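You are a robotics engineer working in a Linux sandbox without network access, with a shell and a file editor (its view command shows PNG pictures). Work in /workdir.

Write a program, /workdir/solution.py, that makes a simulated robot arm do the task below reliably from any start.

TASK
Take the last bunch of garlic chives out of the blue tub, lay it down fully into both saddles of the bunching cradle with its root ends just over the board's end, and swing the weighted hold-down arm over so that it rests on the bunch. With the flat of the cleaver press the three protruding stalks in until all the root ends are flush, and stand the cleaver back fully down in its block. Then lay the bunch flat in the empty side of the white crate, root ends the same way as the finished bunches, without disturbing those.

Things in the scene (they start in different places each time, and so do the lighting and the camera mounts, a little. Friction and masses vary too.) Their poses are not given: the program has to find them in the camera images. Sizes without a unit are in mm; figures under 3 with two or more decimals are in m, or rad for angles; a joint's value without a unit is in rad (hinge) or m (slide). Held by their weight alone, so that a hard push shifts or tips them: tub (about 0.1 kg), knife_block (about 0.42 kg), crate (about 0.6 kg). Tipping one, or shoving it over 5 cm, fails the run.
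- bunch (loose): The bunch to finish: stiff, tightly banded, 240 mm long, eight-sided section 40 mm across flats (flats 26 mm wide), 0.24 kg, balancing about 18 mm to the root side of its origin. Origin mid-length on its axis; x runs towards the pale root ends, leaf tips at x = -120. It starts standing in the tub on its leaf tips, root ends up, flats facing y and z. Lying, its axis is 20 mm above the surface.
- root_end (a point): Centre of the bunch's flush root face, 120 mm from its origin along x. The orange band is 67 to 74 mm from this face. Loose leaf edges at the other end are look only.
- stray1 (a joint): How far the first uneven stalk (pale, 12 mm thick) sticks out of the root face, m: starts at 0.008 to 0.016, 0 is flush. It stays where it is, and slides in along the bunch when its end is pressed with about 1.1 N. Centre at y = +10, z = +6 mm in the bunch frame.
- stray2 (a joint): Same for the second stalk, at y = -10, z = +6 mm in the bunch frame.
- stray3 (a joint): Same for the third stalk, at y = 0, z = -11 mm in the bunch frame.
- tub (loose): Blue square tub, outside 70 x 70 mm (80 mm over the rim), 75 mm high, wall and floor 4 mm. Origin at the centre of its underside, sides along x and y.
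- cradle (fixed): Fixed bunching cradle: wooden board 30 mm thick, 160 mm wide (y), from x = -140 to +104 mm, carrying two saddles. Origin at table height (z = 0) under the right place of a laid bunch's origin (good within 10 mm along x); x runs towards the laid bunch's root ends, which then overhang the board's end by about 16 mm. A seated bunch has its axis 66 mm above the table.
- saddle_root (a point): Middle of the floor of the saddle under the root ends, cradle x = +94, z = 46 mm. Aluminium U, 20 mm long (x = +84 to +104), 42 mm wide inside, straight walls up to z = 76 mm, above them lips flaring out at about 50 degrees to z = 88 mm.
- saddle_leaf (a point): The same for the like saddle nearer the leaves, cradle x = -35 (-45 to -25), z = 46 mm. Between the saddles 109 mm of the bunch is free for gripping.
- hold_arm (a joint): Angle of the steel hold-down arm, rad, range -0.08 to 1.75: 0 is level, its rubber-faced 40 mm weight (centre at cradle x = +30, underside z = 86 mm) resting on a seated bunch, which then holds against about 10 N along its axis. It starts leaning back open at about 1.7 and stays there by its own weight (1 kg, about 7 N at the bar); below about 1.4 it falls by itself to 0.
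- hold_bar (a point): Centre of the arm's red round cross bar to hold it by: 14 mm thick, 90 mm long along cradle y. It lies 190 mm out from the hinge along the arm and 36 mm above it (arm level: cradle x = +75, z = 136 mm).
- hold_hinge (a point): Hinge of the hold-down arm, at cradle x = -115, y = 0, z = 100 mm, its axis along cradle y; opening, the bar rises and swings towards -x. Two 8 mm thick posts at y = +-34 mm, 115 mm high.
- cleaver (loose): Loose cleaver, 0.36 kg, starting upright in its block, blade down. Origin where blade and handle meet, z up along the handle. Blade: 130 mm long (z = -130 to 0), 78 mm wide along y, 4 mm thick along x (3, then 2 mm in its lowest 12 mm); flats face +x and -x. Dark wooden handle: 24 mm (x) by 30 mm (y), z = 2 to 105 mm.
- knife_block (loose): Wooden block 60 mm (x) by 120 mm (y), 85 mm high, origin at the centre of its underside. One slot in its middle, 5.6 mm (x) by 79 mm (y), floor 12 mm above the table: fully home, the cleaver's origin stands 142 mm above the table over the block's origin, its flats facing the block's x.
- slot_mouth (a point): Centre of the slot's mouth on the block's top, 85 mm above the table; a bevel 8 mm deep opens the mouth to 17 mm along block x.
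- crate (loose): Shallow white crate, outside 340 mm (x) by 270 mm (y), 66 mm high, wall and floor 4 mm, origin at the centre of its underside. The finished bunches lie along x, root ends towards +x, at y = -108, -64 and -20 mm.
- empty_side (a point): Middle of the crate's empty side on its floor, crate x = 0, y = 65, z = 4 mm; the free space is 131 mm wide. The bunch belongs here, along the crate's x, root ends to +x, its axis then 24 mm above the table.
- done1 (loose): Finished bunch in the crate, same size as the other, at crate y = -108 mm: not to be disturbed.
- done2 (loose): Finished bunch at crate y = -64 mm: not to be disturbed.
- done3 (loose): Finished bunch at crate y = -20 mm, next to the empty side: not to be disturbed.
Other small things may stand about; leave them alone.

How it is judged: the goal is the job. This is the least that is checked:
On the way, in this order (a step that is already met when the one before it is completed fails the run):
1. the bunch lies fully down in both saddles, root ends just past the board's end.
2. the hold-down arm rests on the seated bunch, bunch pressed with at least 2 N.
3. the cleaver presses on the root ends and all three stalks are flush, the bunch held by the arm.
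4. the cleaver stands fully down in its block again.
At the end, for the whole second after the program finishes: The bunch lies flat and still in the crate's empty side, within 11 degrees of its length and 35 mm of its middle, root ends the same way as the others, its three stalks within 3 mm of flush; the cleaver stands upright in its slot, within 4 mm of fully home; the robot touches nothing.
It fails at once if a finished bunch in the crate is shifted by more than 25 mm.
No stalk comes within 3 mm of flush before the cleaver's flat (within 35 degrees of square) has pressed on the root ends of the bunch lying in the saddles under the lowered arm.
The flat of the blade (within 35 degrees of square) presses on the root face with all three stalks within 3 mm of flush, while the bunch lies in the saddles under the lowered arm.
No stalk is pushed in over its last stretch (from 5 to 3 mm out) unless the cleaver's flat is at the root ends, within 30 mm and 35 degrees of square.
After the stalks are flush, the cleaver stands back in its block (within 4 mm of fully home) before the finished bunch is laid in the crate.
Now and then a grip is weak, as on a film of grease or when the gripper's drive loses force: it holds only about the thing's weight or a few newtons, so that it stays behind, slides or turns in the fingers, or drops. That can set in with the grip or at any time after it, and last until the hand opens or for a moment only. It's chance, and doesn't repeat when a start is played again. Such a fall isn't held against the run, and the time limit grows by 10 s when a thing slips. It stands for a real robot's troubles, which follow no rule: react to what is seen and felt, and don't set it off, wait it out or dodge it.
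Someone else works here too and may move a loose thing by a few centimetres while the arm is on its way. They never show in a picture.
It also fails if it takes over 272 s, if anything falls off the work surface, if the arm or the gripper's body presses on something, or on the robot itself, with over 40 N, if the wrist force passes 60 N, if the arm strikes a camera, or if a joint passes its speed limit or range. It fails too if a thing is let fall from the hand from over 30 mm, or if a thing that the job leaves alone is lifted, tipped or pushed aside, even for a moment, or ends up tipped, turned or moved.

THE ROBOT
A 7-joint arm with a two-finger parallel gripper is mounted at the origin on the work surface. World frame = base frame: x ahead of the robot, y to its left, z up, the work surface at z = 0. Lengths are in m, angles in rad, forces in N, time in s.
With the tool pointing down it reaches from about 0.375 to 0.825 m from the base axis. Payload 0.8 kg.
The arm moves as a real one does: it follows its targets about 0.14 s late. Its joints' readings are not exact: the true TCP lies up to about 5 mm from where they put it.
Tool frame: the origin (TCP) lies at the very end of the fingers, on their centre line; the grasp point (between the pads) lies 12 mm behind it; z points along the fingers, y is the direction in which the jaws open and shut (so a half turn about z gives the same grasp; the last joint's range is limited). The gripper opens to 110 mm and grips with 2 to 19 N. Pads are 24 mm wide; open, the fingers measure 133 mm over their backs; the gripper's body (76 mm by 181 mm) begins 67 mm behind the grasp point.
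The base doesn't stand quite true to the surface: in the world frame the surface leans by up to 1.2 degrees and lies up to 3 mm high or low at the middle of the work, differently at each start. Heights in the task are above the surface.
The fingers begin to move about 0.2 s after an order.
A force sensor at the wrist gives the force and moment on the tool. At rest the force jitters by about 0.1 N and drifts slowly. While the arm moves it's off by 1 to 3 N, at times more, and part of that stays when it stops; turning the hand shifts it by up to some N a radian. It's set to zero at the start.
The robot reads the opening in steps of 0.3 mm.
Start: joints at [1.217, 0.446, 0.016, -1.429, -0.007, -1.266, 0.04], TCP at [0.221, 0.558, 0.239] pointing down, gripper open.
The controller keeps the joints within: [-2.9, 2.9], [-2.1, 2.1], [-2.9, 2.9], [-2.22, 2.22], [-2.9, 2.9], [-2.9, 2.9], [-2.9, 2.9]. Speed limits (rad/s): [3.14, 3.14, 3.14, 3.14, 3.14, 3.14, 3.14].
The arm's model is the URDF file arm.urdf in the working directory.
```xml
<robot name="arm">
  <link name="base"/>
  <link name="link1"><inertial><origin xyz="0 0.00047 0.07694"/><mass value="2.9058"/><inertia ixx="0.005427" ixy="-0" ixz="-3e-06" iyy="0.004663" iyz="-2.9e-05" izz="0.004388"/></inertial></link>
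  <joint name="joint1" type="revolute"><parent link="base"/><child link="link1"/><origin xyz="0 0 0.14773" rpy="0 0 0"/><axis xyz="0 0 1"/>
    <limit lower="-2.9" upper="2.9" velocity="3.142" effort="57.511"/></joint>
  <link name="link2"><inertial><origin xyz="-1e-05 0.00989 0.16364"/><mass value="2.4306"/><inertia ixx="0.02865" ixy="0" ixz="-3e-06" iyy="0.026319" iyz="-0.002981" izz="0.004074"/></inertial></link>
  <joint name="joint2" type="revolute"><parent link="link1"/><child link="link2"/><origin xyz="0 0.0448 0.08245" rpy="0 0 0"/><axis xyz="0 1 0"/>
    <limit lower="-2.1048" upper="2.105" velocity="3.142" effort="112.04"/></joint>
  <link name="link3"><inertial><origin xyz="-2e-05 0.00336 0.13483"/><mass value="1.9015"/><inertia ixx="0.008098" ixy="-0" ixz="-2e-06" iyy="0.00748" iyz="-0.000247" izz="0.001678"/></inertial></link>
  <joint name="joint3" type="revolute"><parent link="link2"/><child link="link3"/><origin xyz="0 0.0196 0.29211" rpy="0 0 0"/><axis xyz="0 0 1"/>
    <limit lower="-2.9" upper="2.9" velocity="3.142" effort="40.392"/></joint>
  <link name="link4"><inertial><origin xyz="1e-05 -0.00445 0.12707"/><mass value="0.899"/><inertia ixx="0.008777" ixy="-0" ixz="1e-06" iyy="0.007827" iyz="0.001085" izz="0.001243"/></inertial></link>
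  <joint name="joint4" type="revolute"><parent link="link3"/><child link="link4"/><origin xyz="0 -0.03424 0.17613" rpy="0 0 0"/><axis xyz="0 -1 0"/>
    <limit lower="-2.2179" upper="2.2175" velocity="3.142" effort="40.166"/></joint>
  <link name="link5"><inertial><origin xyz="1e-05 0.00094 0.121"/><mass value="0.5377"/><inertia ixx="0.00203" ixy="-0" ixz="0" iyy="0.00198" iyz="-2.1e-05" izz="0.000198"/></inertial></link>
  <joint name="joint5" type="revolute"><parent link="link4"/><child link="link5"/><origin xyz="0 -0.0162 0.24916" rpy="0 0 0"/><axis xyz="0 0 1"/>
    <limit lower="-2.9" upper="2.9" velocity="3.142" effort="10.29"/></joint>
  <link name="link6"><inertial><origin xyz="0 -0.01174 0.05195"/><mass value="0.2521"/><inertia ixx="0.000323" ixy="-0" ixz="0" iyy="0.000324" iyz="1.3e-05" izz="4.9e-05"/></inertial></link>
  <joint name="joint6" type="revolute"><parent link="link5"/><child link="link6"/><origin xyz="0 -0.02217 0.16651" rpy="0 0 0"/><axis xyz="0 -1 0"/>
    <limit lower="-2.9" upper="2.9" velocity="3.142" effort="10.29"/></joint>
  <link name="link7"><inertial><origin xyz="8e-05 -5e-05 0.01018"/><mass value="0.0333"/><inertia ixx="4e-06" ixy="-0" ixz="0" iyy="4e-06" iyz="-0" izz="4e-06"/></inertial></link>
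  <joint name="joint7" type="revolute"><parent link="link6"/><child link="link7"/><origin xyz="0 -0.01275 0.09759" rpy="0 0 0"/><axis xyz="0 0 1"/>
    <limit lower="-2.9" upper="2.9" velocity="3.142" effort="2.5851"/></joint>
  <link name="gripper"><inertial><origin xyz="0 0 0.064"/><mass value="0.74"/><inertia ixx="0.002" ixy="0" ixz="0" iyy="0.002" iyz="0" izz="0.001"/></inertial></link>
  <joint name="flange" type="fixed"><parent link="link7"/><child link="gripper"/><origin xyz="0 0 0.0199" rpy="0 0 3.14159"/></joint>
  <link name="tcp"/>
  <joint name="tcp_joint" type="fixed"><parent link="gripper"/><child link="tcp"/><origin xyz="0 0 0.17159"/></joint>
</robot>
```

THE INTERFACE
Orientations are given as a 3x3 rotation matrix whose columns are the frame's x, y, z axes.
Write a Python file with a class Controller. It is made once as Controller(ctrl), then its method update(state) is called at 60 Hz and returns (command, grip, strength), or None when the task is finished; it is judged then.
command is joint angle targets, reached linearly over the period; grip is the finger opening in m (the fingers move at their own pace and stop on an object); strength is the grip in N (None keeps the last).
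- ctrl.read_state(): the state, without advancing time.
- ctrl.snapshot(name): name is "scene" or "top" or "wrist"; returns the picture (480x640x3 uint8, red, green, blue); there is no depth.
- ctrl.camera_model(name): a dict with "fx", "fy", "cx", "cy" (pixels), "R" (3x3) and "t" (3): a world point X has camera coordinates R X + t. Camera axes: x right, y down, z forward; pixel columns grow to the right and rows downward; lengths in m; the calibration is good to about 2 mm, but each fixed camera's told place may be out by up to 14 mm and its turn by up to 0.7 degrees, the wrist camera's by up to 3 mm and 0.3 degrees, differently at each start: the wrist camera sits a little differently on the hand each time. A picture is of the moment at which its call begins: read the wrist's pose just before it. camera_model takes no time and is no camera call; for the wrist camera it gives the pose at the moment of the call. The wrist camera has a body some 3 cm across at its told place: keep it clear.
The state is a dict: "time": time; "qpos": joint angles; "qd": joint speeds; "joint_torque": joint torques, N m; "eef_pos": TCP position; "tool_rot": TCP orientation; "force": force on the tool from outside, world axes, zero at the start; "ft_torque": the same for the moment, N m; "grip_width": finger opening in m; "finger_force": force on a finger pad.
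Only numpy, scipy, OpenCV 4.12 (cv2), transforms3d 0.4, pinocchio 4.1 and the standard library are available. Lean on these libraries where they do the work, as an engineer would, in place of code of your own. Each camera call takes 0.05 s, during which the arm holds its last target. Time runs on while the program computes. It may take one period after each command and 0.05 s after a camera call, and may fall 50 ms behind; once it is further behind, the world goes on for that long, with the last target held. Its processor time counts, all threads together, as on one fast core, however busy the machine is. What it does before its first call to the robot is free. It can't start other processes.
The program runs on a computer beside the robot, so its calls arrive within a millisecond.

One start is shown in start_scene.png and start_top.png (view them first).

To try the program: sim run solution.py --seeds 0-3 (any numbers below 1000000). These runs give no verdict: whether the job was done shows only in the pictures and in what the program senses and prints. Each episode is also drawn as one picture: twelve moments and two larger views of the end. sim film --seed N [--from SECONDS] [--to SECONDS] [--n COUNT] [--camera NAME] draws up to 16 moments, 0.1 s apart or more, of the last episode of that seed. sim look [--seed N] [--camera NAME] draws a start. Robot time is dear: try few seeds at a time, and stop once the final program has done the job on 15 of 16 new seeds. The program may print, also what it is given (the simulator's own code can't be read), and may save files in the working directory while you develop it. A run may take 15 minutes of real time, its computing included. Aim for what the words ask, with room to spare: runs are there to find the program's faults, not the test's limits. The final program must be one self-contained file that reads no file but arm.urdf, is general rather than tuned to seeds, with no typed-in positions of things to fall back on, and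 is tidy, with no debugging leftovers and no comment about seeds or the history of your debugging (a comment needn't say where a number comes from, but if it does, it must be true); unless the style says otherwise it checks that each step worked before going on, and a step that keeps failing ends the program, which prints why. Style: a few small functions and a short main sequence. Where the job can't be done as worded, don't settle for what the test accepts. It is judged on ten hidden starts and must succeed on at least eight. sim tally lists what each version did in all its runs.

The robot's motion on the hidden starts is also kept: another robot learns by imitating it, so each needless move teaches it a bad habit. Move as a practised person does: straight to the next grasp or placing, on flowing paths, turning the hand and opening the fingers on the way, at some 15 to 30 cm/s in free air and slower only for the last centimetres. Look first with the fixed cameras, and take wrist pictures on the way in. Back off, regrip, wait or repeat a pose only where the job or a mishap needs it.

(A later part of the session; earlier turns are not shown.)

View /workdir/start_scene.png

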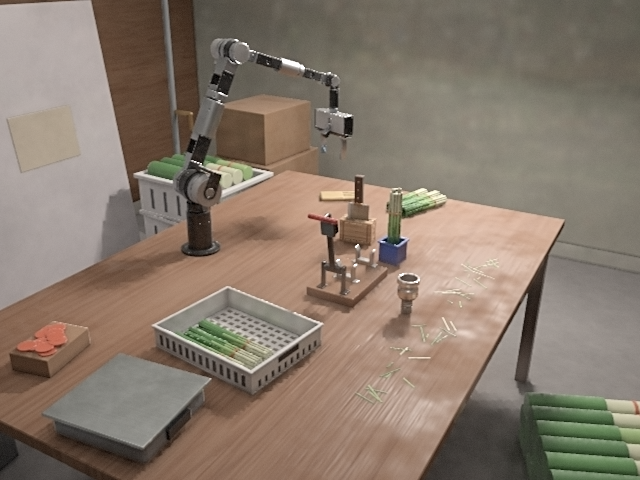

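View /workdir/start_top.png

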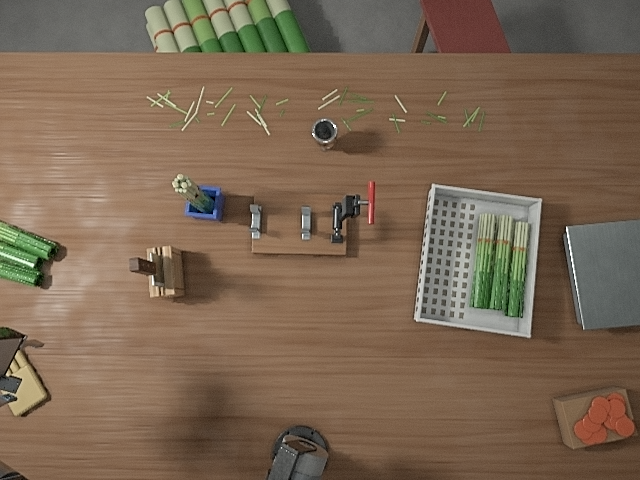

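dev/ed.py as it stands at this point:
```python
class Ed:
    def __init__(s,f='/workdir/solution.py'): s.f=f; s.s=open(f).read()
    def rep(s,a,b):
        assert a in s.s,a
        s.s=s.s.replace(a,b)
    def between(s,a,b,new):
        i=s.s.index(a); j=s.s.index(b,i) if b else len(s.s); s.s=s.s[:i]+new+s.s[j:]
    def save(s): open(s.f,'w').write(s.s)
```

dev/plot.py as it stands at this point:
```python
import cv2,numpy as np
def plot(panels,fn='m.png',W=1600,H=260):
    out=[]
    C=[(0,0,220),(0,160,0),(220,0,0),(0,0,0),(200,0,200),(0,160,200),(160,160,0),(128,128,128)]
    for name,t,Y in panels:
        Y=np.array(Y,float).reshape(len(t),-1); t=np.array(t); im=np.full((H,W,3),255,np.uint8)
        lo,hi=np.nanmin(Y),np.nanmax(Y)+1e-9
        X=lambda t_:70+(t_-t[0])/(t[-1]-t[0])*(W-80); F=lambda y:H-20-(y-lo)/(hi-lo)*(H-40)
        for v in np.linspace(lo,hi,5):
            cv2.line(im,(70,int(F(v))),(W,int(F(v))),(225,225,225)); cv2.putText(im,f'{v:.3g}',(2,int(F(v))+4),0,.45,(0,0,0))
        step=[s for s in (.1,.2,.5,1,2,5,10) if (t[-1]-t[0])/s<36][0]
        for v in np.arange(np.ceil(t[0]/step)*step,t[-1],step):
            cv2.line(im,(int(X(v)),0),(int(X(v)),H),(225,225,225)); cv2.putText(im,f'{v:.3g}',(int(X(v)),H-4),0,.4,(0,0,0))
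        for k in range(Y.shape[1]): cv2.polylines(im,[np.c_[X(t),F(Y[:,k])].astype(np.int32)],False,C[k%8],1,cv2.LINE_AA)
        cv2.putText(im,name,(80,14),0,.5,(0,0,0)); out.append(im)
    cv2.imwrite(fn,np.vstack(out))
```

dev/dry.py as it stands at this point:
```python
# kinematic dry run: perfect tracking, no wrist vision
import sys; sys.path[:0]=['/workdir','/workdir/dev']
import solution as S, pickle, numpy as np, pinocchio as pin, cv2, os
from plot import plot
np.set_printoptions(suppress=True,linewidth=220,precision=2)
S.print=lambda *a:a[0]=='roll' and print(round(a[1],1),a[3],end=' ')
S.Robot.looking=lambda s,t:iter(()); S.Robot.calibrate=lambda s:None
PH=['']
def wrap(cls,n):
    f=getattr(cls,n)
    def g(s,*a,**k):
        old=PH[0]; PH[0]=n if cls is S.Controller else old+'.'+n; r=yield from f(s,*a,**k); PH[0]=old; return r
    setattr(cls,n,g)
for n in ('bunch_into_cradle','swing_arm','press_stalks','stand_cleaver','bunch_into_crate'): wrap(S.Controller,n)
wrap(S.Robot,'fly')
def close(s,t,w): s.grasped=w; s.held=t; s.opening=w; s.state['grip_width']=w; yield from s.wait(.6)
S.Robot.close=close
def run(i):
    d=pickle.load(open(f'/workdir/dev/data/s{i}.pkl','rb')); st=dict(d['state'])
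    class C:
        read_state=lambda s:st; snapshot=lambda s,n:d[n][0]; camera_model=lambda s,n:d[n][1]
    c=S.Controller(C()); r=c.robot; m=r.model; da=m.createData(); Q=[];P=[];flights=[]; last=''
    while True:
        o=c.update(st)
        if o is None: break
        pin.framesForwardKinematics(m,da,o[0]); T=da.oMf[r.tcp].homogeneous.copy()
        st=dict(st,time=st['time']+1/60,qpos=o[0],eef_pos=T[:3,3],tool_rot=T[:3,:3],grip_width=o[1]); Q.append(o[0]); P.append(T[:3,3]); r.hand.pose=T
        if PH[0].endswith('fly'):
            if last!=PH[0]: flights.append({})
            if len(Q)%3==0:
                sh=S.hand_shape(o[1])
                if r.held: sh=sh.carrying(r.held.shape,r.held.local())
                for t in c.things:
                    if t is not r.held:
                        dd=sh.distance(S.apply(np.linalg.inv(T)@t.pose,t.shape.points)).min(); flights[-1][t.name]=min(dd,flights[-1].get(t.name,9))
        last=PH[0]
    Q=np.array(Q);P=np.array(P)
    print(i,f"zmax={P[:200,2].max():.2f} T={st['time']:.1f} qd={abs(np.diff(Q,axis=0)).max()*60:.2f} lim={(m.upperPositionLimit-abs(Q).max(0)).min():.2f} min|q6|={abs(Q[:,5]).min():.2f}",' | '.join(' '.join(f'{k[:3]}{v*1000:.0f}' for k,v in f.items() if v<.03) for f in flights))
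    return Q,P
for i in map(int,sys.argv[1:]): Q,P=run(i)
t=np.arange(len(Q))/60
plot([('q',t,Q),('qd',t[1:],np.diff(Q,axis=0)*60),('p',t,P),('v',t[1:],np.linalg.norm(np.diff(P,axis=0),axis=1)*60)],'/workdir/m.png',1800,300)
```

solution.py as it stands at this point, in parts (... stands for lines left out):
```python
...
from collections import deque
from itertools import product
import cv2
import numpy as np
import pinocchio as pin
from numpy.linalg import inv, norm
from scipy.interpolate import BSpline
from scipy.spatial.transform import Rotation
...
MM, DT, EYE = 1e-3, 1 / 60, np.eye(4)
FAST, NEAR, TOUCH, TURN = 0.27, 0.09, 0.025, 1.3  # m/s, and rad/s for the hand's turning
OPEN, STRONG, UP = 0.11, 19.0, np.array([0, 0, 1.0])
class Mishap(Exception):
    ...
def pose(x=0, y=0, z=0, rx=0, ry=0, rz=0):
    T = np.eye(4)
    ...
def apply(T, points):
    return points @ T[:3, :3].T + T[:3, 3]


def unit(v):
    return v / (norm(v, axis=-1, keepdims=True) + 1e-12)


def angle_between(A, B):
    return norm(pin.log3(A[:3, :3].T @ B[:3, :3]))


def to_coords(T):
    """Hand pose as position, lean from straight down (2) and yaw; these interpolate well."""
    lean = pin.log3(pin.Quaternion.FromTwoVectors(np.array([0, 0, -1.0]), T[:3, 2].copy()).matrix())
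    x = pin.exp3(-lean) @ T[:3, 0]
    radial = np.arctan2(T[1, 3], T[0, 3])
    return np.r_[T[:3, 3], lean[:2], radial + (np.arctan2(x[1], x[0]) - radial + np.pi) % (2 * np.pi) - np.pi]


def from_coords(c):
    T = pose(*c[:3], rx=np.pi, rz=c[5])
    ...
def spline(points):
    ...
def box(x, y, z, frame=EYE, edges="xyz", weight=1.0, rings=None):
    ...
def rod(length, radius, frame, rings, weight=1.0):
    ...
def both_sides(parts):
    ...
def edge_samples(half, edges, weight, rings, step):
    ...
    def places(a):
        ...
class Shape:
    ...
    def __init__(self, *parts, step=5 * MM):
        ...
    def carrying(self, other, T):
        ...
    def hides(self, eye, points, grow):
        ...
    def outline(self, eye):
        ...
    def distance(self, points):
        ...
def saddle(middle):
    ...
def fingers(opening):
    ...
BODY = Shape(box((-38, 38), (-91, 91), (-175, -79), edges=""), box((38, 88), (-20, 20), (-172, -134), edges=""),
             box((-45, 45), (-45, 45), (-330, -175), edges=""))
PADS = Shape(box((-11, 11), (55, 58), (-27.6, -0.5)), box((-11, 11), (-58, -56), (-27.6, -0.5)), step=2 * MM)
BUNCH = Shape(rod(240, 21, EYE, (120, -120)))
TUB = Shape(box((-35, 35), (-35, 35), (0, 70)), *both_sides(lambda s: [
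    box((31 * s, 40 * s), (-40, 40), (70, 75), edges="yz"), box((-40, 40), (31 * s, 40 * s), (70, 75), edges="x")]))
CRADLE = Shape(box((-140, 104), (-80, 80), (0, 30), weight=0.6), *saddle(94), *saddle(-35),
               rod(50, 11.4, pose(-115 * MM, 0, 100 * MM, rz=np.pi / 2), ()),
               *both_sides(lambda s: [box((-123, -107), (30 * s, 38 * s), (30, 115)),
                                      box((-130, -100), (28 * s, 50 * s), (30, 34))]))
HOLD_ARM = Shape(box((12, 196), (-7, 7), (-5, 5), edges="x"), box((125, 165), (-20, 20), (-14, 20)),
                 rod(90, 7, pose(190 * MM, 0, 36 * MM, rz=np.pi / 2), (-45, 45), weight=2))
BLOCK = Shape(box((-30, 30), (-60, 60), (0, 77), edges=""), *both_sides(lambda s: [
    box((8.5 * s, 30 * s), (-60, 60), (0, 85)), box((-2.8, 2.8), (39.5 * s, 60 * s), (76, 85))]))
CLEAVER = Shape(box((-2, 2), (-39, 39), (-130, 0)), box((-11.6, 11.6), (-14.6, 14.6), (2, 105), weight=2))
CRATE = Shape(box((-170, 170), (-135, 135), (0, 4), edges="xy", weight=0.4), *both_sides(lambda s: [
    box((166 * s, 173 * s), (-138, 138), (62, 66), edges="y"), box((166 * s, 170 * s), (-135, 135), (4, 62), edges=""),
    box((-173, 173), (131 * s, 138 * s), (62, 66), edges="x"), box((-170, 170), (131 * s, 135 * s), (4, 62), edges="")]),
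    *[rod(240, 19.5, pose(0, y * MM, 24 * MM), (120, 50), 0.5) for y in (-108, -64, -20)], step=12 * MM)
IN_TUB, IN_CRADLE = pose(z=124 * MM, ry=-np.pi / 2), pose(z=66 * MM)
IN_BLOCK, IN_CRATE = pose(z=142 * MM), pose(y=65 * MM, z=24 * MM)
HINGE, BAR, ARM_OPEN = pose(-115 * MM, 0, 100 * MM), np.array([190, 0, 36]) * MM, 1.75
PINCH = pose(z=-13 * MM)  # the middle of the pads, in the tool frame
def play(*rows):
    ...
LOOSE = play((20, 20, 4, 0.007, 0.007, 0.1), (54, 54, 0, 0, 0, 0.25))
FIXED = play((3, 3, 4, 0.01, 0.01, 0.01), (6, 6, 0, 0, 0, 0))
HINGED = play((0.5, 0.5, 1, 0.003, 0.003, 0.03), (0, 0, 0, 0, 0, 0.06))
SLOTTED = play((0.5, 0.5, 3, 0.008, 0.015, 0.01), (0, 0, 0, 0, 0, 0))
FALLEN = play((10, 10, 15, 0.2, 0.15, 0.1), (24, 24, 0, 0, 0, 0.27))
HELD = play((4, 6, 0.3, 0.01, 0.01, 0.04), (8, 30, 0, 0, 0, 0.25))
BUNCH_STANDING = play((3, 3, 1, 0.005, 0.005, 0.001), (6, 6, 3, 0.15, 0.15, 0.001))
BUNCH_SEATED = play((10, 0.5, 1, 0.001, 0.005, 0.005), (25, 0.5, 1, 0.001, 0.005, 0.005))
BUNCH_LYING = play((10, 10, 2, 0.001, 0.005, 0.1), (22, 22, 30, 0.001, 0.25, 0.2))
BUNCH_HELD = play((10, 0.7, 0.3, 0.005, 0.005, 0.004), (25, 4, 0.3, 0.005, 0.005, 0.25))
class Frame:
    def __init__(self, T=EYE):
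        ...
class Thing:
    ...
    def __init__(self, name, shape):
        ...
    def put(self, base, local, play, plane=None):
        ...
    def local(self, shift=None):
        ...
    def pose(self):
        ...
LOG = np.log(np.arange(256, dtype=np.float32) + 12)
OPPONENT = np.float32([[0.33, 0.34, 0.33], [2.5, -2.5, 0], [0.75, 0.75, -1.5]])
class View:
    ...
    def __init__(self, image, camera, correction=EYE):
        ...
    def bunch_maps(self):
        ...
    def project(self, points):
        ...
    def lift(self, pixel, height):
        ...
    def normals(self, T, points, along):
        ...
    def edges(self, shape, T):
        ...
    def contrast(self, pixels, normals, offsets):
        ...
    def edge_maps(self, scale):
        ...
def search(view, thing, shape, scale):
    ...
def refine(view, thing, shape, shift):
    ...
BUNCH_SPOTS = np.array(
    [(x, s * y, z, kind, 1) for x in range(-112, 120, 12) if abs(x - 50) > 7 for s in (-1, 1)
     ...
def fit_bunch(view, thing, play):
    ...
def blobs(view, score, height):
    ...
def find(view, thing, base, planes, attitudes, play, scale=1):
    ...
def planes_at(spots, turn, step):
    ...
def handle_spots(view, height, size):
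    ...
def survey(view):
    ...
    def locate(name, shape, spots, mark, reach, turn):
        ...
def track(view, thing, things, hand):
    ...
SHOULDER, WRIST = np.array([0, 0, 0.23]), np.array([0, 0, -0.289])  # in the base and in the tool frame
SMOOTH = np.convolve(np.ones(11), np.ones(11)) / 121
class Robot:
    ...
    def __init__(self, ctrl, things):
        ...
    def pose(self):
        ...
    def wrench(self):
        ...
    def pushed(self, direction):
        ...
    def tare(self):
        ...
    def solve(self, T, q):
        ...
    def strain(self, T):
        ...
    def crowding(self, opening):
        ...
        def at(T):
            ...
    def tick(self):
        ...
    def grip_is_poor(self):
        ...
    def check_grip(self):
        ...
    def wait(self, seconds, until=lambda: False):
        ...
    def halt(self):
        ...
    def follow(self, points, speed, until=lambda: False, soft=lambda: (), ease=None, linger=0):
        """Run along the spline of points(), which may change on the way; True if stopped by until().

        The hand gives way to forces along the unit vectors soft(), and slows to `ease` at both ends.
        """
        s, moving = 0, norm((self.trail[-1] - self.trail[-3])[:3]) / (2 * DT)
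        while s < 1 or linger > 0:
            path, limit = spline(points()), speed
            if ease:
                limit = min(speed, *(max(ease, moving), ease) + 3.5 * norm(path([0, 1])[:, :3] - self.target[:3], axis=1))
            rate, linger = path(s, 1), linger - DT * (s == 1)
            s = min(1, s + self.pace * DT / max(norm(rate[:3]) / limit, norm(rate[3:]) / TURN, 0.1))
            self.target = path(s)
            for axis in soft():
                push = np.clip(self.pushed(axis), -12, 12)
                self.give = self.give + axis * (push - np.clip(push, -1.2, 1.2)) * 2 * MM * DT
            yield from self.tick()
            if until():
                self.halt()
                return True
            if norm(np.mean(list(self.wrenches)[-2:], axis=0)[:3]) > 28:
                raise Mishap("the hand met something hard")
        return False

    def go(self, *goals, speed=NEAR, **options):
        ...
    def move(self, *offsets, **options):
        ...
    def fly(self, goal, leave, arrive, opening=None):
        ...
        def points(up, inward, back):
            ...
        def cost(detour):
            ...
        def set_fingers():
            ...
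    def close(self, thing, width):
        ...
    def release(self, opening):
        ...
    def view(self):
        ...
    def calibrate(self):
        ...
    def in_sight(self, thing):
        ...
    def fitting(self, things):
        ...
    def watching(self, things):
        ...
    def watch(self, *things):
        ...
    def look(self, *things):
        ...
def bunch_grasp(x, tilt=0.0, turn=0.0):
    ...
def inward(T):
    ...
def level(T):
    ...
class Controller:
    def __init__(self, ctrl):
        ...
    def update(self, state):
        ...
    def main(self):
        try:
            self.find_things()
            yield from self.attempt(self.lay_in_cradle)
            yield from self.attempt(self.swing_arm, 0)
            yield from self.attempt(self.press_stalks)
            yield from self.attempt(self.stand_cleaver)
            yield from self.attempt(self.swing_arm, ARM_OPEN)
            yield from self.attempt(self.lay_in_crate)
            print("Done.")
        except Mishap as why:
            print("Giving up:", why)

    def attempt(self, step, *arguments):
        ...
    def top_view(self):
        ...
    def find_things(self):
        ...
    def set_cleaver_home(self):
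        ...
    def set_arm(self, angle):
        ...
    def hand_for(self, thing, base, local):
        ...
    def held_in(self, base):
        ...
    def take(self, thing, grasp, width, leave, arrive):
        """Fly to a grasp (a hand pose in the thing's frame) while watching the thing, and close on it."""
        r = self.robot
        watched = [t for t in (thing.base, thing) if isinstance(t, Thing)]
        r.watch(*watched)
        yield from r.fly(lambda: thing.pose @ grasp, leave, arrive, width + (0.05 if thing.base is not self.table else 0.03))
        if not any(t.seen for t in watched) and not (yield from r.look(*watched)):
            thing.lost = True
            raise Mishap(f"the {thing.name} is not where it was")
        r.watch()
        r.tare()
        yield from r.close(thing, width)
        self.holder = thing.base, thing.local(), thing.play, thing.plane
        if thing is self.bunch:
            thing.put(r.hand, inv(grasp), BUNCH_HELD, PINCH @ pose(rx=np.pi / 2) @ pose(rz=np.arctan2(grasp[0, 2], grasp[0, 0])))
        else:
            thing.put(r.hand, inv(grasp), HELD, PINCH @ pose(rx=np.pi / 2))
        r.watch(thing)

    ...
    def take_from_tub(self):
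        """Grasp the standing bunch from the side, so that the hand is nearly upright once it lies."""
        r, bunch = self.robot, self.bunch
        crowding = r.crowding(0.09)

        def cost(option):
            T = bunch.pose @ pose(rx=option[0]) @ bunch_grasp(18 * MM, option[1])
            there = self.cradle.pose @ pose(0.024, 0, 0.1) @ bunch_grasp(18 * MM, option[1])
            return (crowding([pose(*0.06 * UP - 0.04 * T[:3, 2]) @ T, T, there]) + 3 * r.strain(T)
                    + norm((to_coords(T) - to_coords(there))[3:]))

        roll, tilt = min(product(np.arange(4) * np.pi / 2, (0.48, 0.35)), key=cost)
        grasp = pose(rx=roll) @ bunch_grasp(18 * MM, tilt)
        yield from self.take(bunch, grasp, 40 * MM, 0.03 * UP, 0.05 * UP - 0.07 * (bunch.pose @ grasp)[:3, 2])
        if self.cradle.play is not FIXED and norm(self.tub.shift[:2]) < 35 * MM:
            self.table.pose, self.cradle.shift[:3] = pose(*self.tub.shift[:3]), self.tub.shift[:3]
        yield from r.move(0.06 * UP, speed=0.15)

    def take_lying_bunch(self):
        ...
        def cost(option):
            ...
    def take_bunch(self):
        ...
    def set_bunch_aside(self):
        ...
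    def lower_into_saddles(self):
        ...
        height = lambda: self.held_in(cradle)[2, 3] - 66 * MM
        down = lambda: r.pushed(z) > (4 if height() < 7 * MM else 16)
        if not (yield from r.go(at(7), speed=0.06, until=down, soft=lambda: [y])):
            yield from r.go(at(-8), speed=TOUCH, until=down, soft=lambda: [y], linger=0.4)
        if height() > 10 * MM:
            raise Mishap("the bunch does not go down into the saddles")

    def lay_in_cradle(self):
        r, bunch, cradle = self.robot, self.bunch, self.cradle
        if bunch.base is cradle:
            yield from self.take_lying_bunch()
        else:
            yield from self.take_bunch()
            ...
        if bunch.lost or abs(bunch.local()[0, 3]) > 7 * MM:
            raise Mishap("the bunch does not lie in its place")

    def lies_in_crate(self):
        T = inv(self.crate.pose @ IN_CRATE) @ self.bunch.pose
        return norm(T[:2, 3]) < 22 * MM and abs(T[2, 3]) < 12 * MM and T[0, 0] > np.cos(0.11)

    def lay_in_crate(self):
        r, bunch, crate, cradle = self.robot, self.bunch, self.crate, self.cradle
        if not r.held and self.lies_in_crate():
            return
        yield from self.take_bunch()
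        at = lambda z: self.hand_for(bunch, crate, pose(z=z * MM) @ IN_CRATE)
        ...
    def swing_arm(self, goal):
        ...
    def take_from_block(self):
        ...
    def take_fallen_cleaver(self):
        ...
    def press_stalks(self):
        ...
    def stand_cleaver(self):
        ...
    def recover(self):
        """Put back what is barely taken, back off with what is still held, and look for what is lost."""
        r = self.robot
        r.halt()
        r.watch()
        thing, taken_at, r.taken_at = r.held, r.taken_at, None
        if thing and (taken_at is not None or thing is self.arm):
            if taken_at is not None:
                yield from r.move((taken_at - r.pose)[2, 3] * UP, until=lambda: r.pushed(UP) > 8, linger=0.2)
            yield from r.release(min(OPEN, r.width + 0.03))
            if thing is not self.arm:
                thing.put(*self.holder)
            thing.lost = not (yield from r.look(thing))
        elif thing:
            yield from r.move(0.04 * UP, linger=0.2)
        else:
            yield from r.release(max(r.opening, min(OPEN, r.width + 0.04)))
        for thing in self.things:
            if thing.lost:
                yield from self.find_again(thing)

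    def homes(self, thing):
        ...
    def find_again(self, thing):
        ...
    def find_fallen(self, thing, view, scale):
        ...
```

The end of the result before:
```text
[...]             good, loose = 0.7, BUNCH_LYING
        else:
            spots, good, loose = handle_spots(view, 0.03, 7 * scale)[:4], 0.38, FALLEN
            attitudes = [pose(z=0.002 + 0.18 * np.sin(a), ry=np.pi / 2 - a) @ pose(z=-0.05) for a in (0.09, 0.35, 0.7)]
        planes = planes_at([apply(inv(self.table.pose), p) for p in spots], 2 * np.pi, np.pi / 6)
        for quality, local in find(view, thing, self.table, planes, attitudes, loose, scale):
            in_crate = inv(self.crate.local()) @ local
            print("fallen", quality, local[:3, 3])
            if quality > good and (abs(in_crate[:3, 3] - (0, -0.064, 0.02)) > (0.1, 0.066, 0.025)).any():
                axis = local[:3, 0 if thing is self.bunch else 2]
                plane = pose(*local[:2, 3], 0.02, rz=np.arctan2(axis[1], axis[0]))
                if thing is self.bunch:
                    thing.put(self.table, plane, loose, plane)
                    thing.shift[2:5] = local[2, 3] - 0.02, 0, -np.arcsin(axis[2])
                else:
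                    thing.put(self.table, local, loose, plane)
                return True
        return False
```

```bash
cd /workdir && cat > /tmp/e.py <<'EOF'
import sys; sys.path.insert(0,'/workdir/dev')
from ed import Ed
e=Ed()
e.rep('''        grasp = pose(rx=roll) @ bunch_grasp(18 * MM, tilt)
''','''        bunch.model, grasp = bunch.model @ pose(rx=roll), bunch_grasp(18 * MM, tilt)
''')
e.rep('''            thing.put(r.hand, inv(grasp), BUNCH_HELD, PINCH @ pose(rx=np.pi / 2) @ pose(rz=np.arctan2(grasp[0, 2], grasp[0, 0])))
''','''            thing.put(r.hand, inv(grasp), BUNCH_HELD, inv(grasp) @ pose(*(grasp @ PINCH)[:3, 3], rx=np.pi / 2))
''')
e.rep('''        s, moving = 0, norm((self.trail[-1] - self.trail[-3])[:3]) / (2 * DT)
''','''        s, moving = 0, norm((self.trail[-1] - self.trail[-3])[:3]) / (2 * DT)
        hard = max(26, norm(self.state["force"]) + 6)
''')
e.rep('''axis=0)[:3]) > 28:''','''axis=0)[:3]) > hard:''')
e.rep('''        thing, taken_at, r.taken_at = r.held, r.taken_at, None
''','''        thing, taken_at, r.taken_at = r.held, r.taken_at, None
        if norm(r.wrench[:3]) > 18:
            yield from r.move(0.01 * unit(r.wrench[:3]), linger=0.2)
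''')
e.between('def angle_between','def to_coords','')
e.save()
EOF
python3 /tmp/e.py
cat > dev/dry.py <<'EOF'
# kinematic dry run: perfect tracking, no wrist vision
import sys; sys.path[:0]=['/workdir','/workdir/dev']
import solution as S, pickle, numpy as np, pinocchio as pin, cv2, os
from plot import plot
np.set_printoptions(suppress=True,linewidth=220,precision=2)
S.print=lambda *a:a[0] not in('end','home','Done.') and print(*a)
def watch(s,*things):
    for t in things: t.seen=True; t.quality=1
    s.watcher=iter(())
def look(s,*t):
    watch(s,*t); yield from s.wait(.1); return True
S.Robot.watch=watch; S.Robot.look=look; S.Robot.calibrate=lambda s:None
PH=['']; CT=[None]
def wrap(cls,n):
    f=getattr(cls,n)
    def g(s,*a,**k):
        old=PH[0]; PH[0]=n if cls is S.Controller else old+'.'+n; r=yield from f(s,*a,**k); PH[0]=old; return r
    g.__name__=n
    setattr(cls,n,g)
for n in ('lay_in_cradle','swing_arm','press_stalks','stand_cleaver','lay_in_crate'): wrap(S.Controller,n)
wrap(S.Robot,'fly')
def close(s,t,w): s.width=w; s.held=t; s.opening=w; s.state['grip_width']=w; yield from s.wait(.6)
S.Robot.close=close
def contact(c):
    r=c.robot; h=r.held; F=np.zeros(3);M=np.zeros(3)
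    if h is c.bunch and h.base is r.hand:
        for b,z in ((c.cradle,.066),(c.crate,.024)):
            p=c.held_in(b)[:3,3]
            if abs(p[0])<.05 and abs(p[1])<.1 and p[2]<z: F[2]=min(10,(z-p[2])*5e3)
    if h is c.cleaver and h.base is r.hand:
        p=c.held_in(c.cradle)[:3,3]
        if abs(p[1])<.05 and .1<p[0]<.122: F=c.cradle.pose[:3,0]*min(10,(.122-p[0])*8e3)
        T=c.held_in(c.block); p=T[:3,3]
        if abs(p[0])<.02 and abs(p[1])<.05:
            if p[2]<.142: F[2]=min(10,(.142-p[2])*5e3)
            for y in (-.039,.039):
                q=S.apply(T,np.array([0,y,-.13]))
                if q[2]<.085 and abs(q[1])>.0395: M=c.block.pose[:3,0]*.5
    return F,M
def run(i):
    d=pickle.load(open(f'/workdir/dev/data/s{i}.pkl','rb')); st=dict(d['state'],finger_force=19)
    class C:
        read_state=lambda s:st; snapshot=lambda s,n:d[n][0]; camera_model=lambda s,n:d[n][1]
    c=S.Controller(C()); r=c.robot; m=r.model; da=m.createData(); Q=[];P=[];flights=[]; last=''
    while True:
        o=c.update(st)
        if o is None: break
        pin.framesForwardKinematics(m,da,o[0]); T=da.oMf[r.tcp].homogeneous.copy(); r.hand.pose=T
        F,M=contact(c)
        st=dict(st,time=st['time']+1/60,qpos=o[0],eef_pos=T[:3,3],tool_rot=T[:3,:3],grip_width=o[1],force=F,ft_torque=M); Q.append(o[0]); P.append(T[:3,3])
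        if PH[0].endswith('fly'):
            if last!=PH[0]: flights.append({})
            if len(Q)%3==0:
                sh=S.BODY.carrying(S.fingers(o[1]),S.EYE)
                if r.held: sh=sh.carrying(r.held.shape,r.held.local())
                for t in c.things:
                    if t is not r.held:
                        dd=sh.distance(S.apply(np.linalg.inv(T)@t.pose,t.shape.points)).min(); flights[-1][t.name]=min(dd,flights[-1].get(t.name,9))
        last=PH[0]
    Q=np.array(Q);P=np.array(P)
    print(i,f"zmax={P[:200,2].max():.2f} T={st['time']:.1f} qd={abs(np.diff(Q,axis=0)).max()*60:.2f} lim={(m.upperPositionLimit-abs(Q).max(0)).min():.2f} min|q6|={abs(Q[:,5]).min():.2f}",' | '.join(' '.join(f'{k[:3]}{v*1000:.0f}' for k,v in f.items() if v<.03) for f in flights))
    return Q,P
for i in map(int,sys.argv[1:]): Q,P=run(i)
t=np.arange(len(Q))/60
plot([('q',t,Q),('qd',t[1:],np.diff(Q,axis=0)*60),('p',t,P),('v',t[1:],np.linalg.norm(np.diff(P,axis=0),axis=1)*60)],'/workdir/m.png',1800,300)
EOF
python3 dev/dry.py $(seq 0 19); cat dev/t6.py
```

```text
0 zmax=0.39 T=39.0 qd=1.77 lim=0.32 min|q6|=0.82  | tub8 cra14 hol20 | cra19 hol10 | cle23 hol10 | kni0 bun26 | cra19 bun4 | cle19 hol10 | hol10 | cra0 hol16
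1 zmax=0.39 T=40.8 qd=1.65 lim=0.34 min|q6|=0.84 hol26 | tub8 cra13 hol19 | cra24 hol10 | cle23 hol9 | kni0 bun26 | cra21 bun6 | cle19 hol10 | hol10 | cra0 hol16
2 zmax=0.39 T=41.4 qd=1.62 lim=0.39 min|q6|=0.87  | tub9 cra13 hol19 | cra24 hol10 | cle22 hol9 | kni0 bun26 | cra19 bun4 | cle19 hol10 | hol10 | cra0 hol16
3 zmax=0.31 T=39.8 qd=1.66 lim=0.30 min|q6|=0.83  | tub8 cra14 hol20 | cra19 hol10 | cle23 hol10 | kni0 bun26 | cra20 bun5 | cle22 hol10 | hol10 | cra0 hol16
4 zmax=0.31 T=38.8 qd=1.68 lim=0.32 min|q6|=0.84  | tub8 cra15 hol20 | cra19 hol10 | cle21 hol10 | kni0 bun26 | cra19 bun4 | cle22 hol10 | hol10 | cra0 hol15
5 zmax=0.28 T=39.1 qd=2.16 lim=0.18 min|q6|=0.87  | tub8 cra14 hol20 | cra19 hol10 | cle23 hol10 | kni0 bun26 | cra19 bun4 | cle19 hol10 | hol10 | cra0 hol15
6 zmax=0.33 T=40.8 qd=1.67 lim=0.32 min|q6|=0.87 bun28 hol29 | tub9 cra13 hol19 | cra24 hol10 | cle23 hol9 | kni0 bun26 | cra21 bun6 | cle22 hol10 | hol10 | cra0 hol16
7 zmax=0.30 T=40.3 qd=1.66 lim=0.31 min|q6|=0.85  | tub9 cra13 hol19 | cra24 hol10 | cle21 hol9 | kni0 bun26 | cra18 bun4 | cle22 hol10 | hol10 | cra0 hol15
8 zmax=0.28 T=39.6 qd=2.22 lim=0.14 min|q6|=0.84  | tub8 cra14 hol20 | cra19 hol10 | cle22 hol10 | kni0 bun26 | cra19 bun4 | cle25 hol10 | hol10 | cra0 hol16
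9 zmax=0.39 T=41.0 qd=1.82 lim=0.32 min|q6|=0.88  | tub8 cra13 hol19 | cra24 hol10 | cle22 hol9 | kni0 bun26 | cra19 bun4 | cle22 hol10 | hol10 | cra0 hol16
10 zmax=0.34 T=39.2 qd=1.68 lim=0.34 min|q6|=0.84 bun30 cle20 | tub8 cra14 cle24 hol20 | cra19 hol10 | cle21 hol10 | kni0 bun26 | cra19 bun4 | cle22 hol10 | hol10 | cra0 hol16
11 zmax=0.26 T=41.2 qd=1.52 lim=0.35 min|q6|=0.82  | tub7 cra12 kni0 cle0 hol18 | cra24 hol10 | cle23 hol9 | tub0 kni0 bun26 | cra19 bun4 | cle25 hol10 | hol10 | cra0 hol16
12 zmax=0.27 T=41.6 qd=1.68 lim=0.33 min|q6|=0.85  | tub9 cra13 hol19 | cra24 hol10 | cle23 hol9 | tub23 kni0 bun26 | cra20 bun5 | cle19 hol10 | hol10 | cra0 hol15
13 zmax=0.34 T=39.0 qd=1.82 lim=0.37 min|q6|=0.91  | tub8 cra14 hol20 | cra19 hol10 | cle22 hol10 | kni0 bun26 | cra19 bun4 | cle25 hol10 | hol10 | cra0 hol14
14 zmax=0.33 T=40.9 qd=1.65 lim=0.33 min|q6|=0.82  | tub8 cra14 hol19 | cra24 hol10 | cle22 hol9 | kni0 bun27 | cra18 bun4 | cle25 hol10 | hol10 | cra0 hol16
15 zmax=0.34 T=39.6 qd=1.67 lim=0.42 min|q6|=0.87 bun29 cle22 | tub8 cra14 hol19 | cra19 hol10 | cle22 hol10 | kni0 bun26 | cra19 bun4 | cle25 hol10 | hol10 | cra0 hol15
16 zmax=0.35 T=43.4 qd=2.30 lim=0.04 min|q6|=1.27 bun22 | tub8 cra13 hol19 | cra24 hol10 | cle22 hol9 | kni0 bun26 | cra20 bun5 | cle19 hol10 | hol10 | cra0 hol16
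17 zmax=0.39 T=41.8 qd=1.67 lim=0.42 min|q6|=0.84  | tub8 cra13 hol19 | cra24 hol10 | cle23 hol9 | kni0 bun26 | cra20 bun5 | cle22 hol10 | hol10 | cra0 hol16
18 zmax=0.39 T=41.3 qd=1.62 lim=0.40 min|q6|=0.81 hol21 | tub9 cra13 hol19 | cra24 hol10 | cle22 hol9 | kni0 bun26 | cra21 bun6 | cle25 hol10 | hol10 | cra0 hol15
19 zmax=0.29 T=40.9 qd=1.63 lim=0.34 min|q6|=0.85  | tub9 cra14 hol19 | cra24 hol10 | cle21 hol9 | kni0 bun26 | cra20 bun5 | cle22 hol10 | hol10 | cra0 hol15
import sys; sys.path[:0]=['.','dev']
from solution import *; from dr import draw,show; import pickle,time
np.set_printoptions(suppress=True,linewidth=200)
D=[pickle.load(open(f'dev/data/s{i}.pkl','rb')) for i in range(20)]
out=[];R=[]
for d in D:
    t=time.time(); v=View(*d['top']); r=survey(v); t=time.time()-t
    R.append(np.concatenate([show(T)[[0,1,5]] for T in r]+[show(inv(r[1])@r[k])[[0,1]] for k in (0,2,3)]+[[t]]))
    out.append(draw(v,list(zip((TUB,CRADLE,BLOCK,CRATE),r)),1,(70,130,490,230)))
print(np.array(R).round(1))
cv2.imwrite('m.png',np.vstack([np.hstack(out[i*4:i*4+4]) for i in range(5)]))
```

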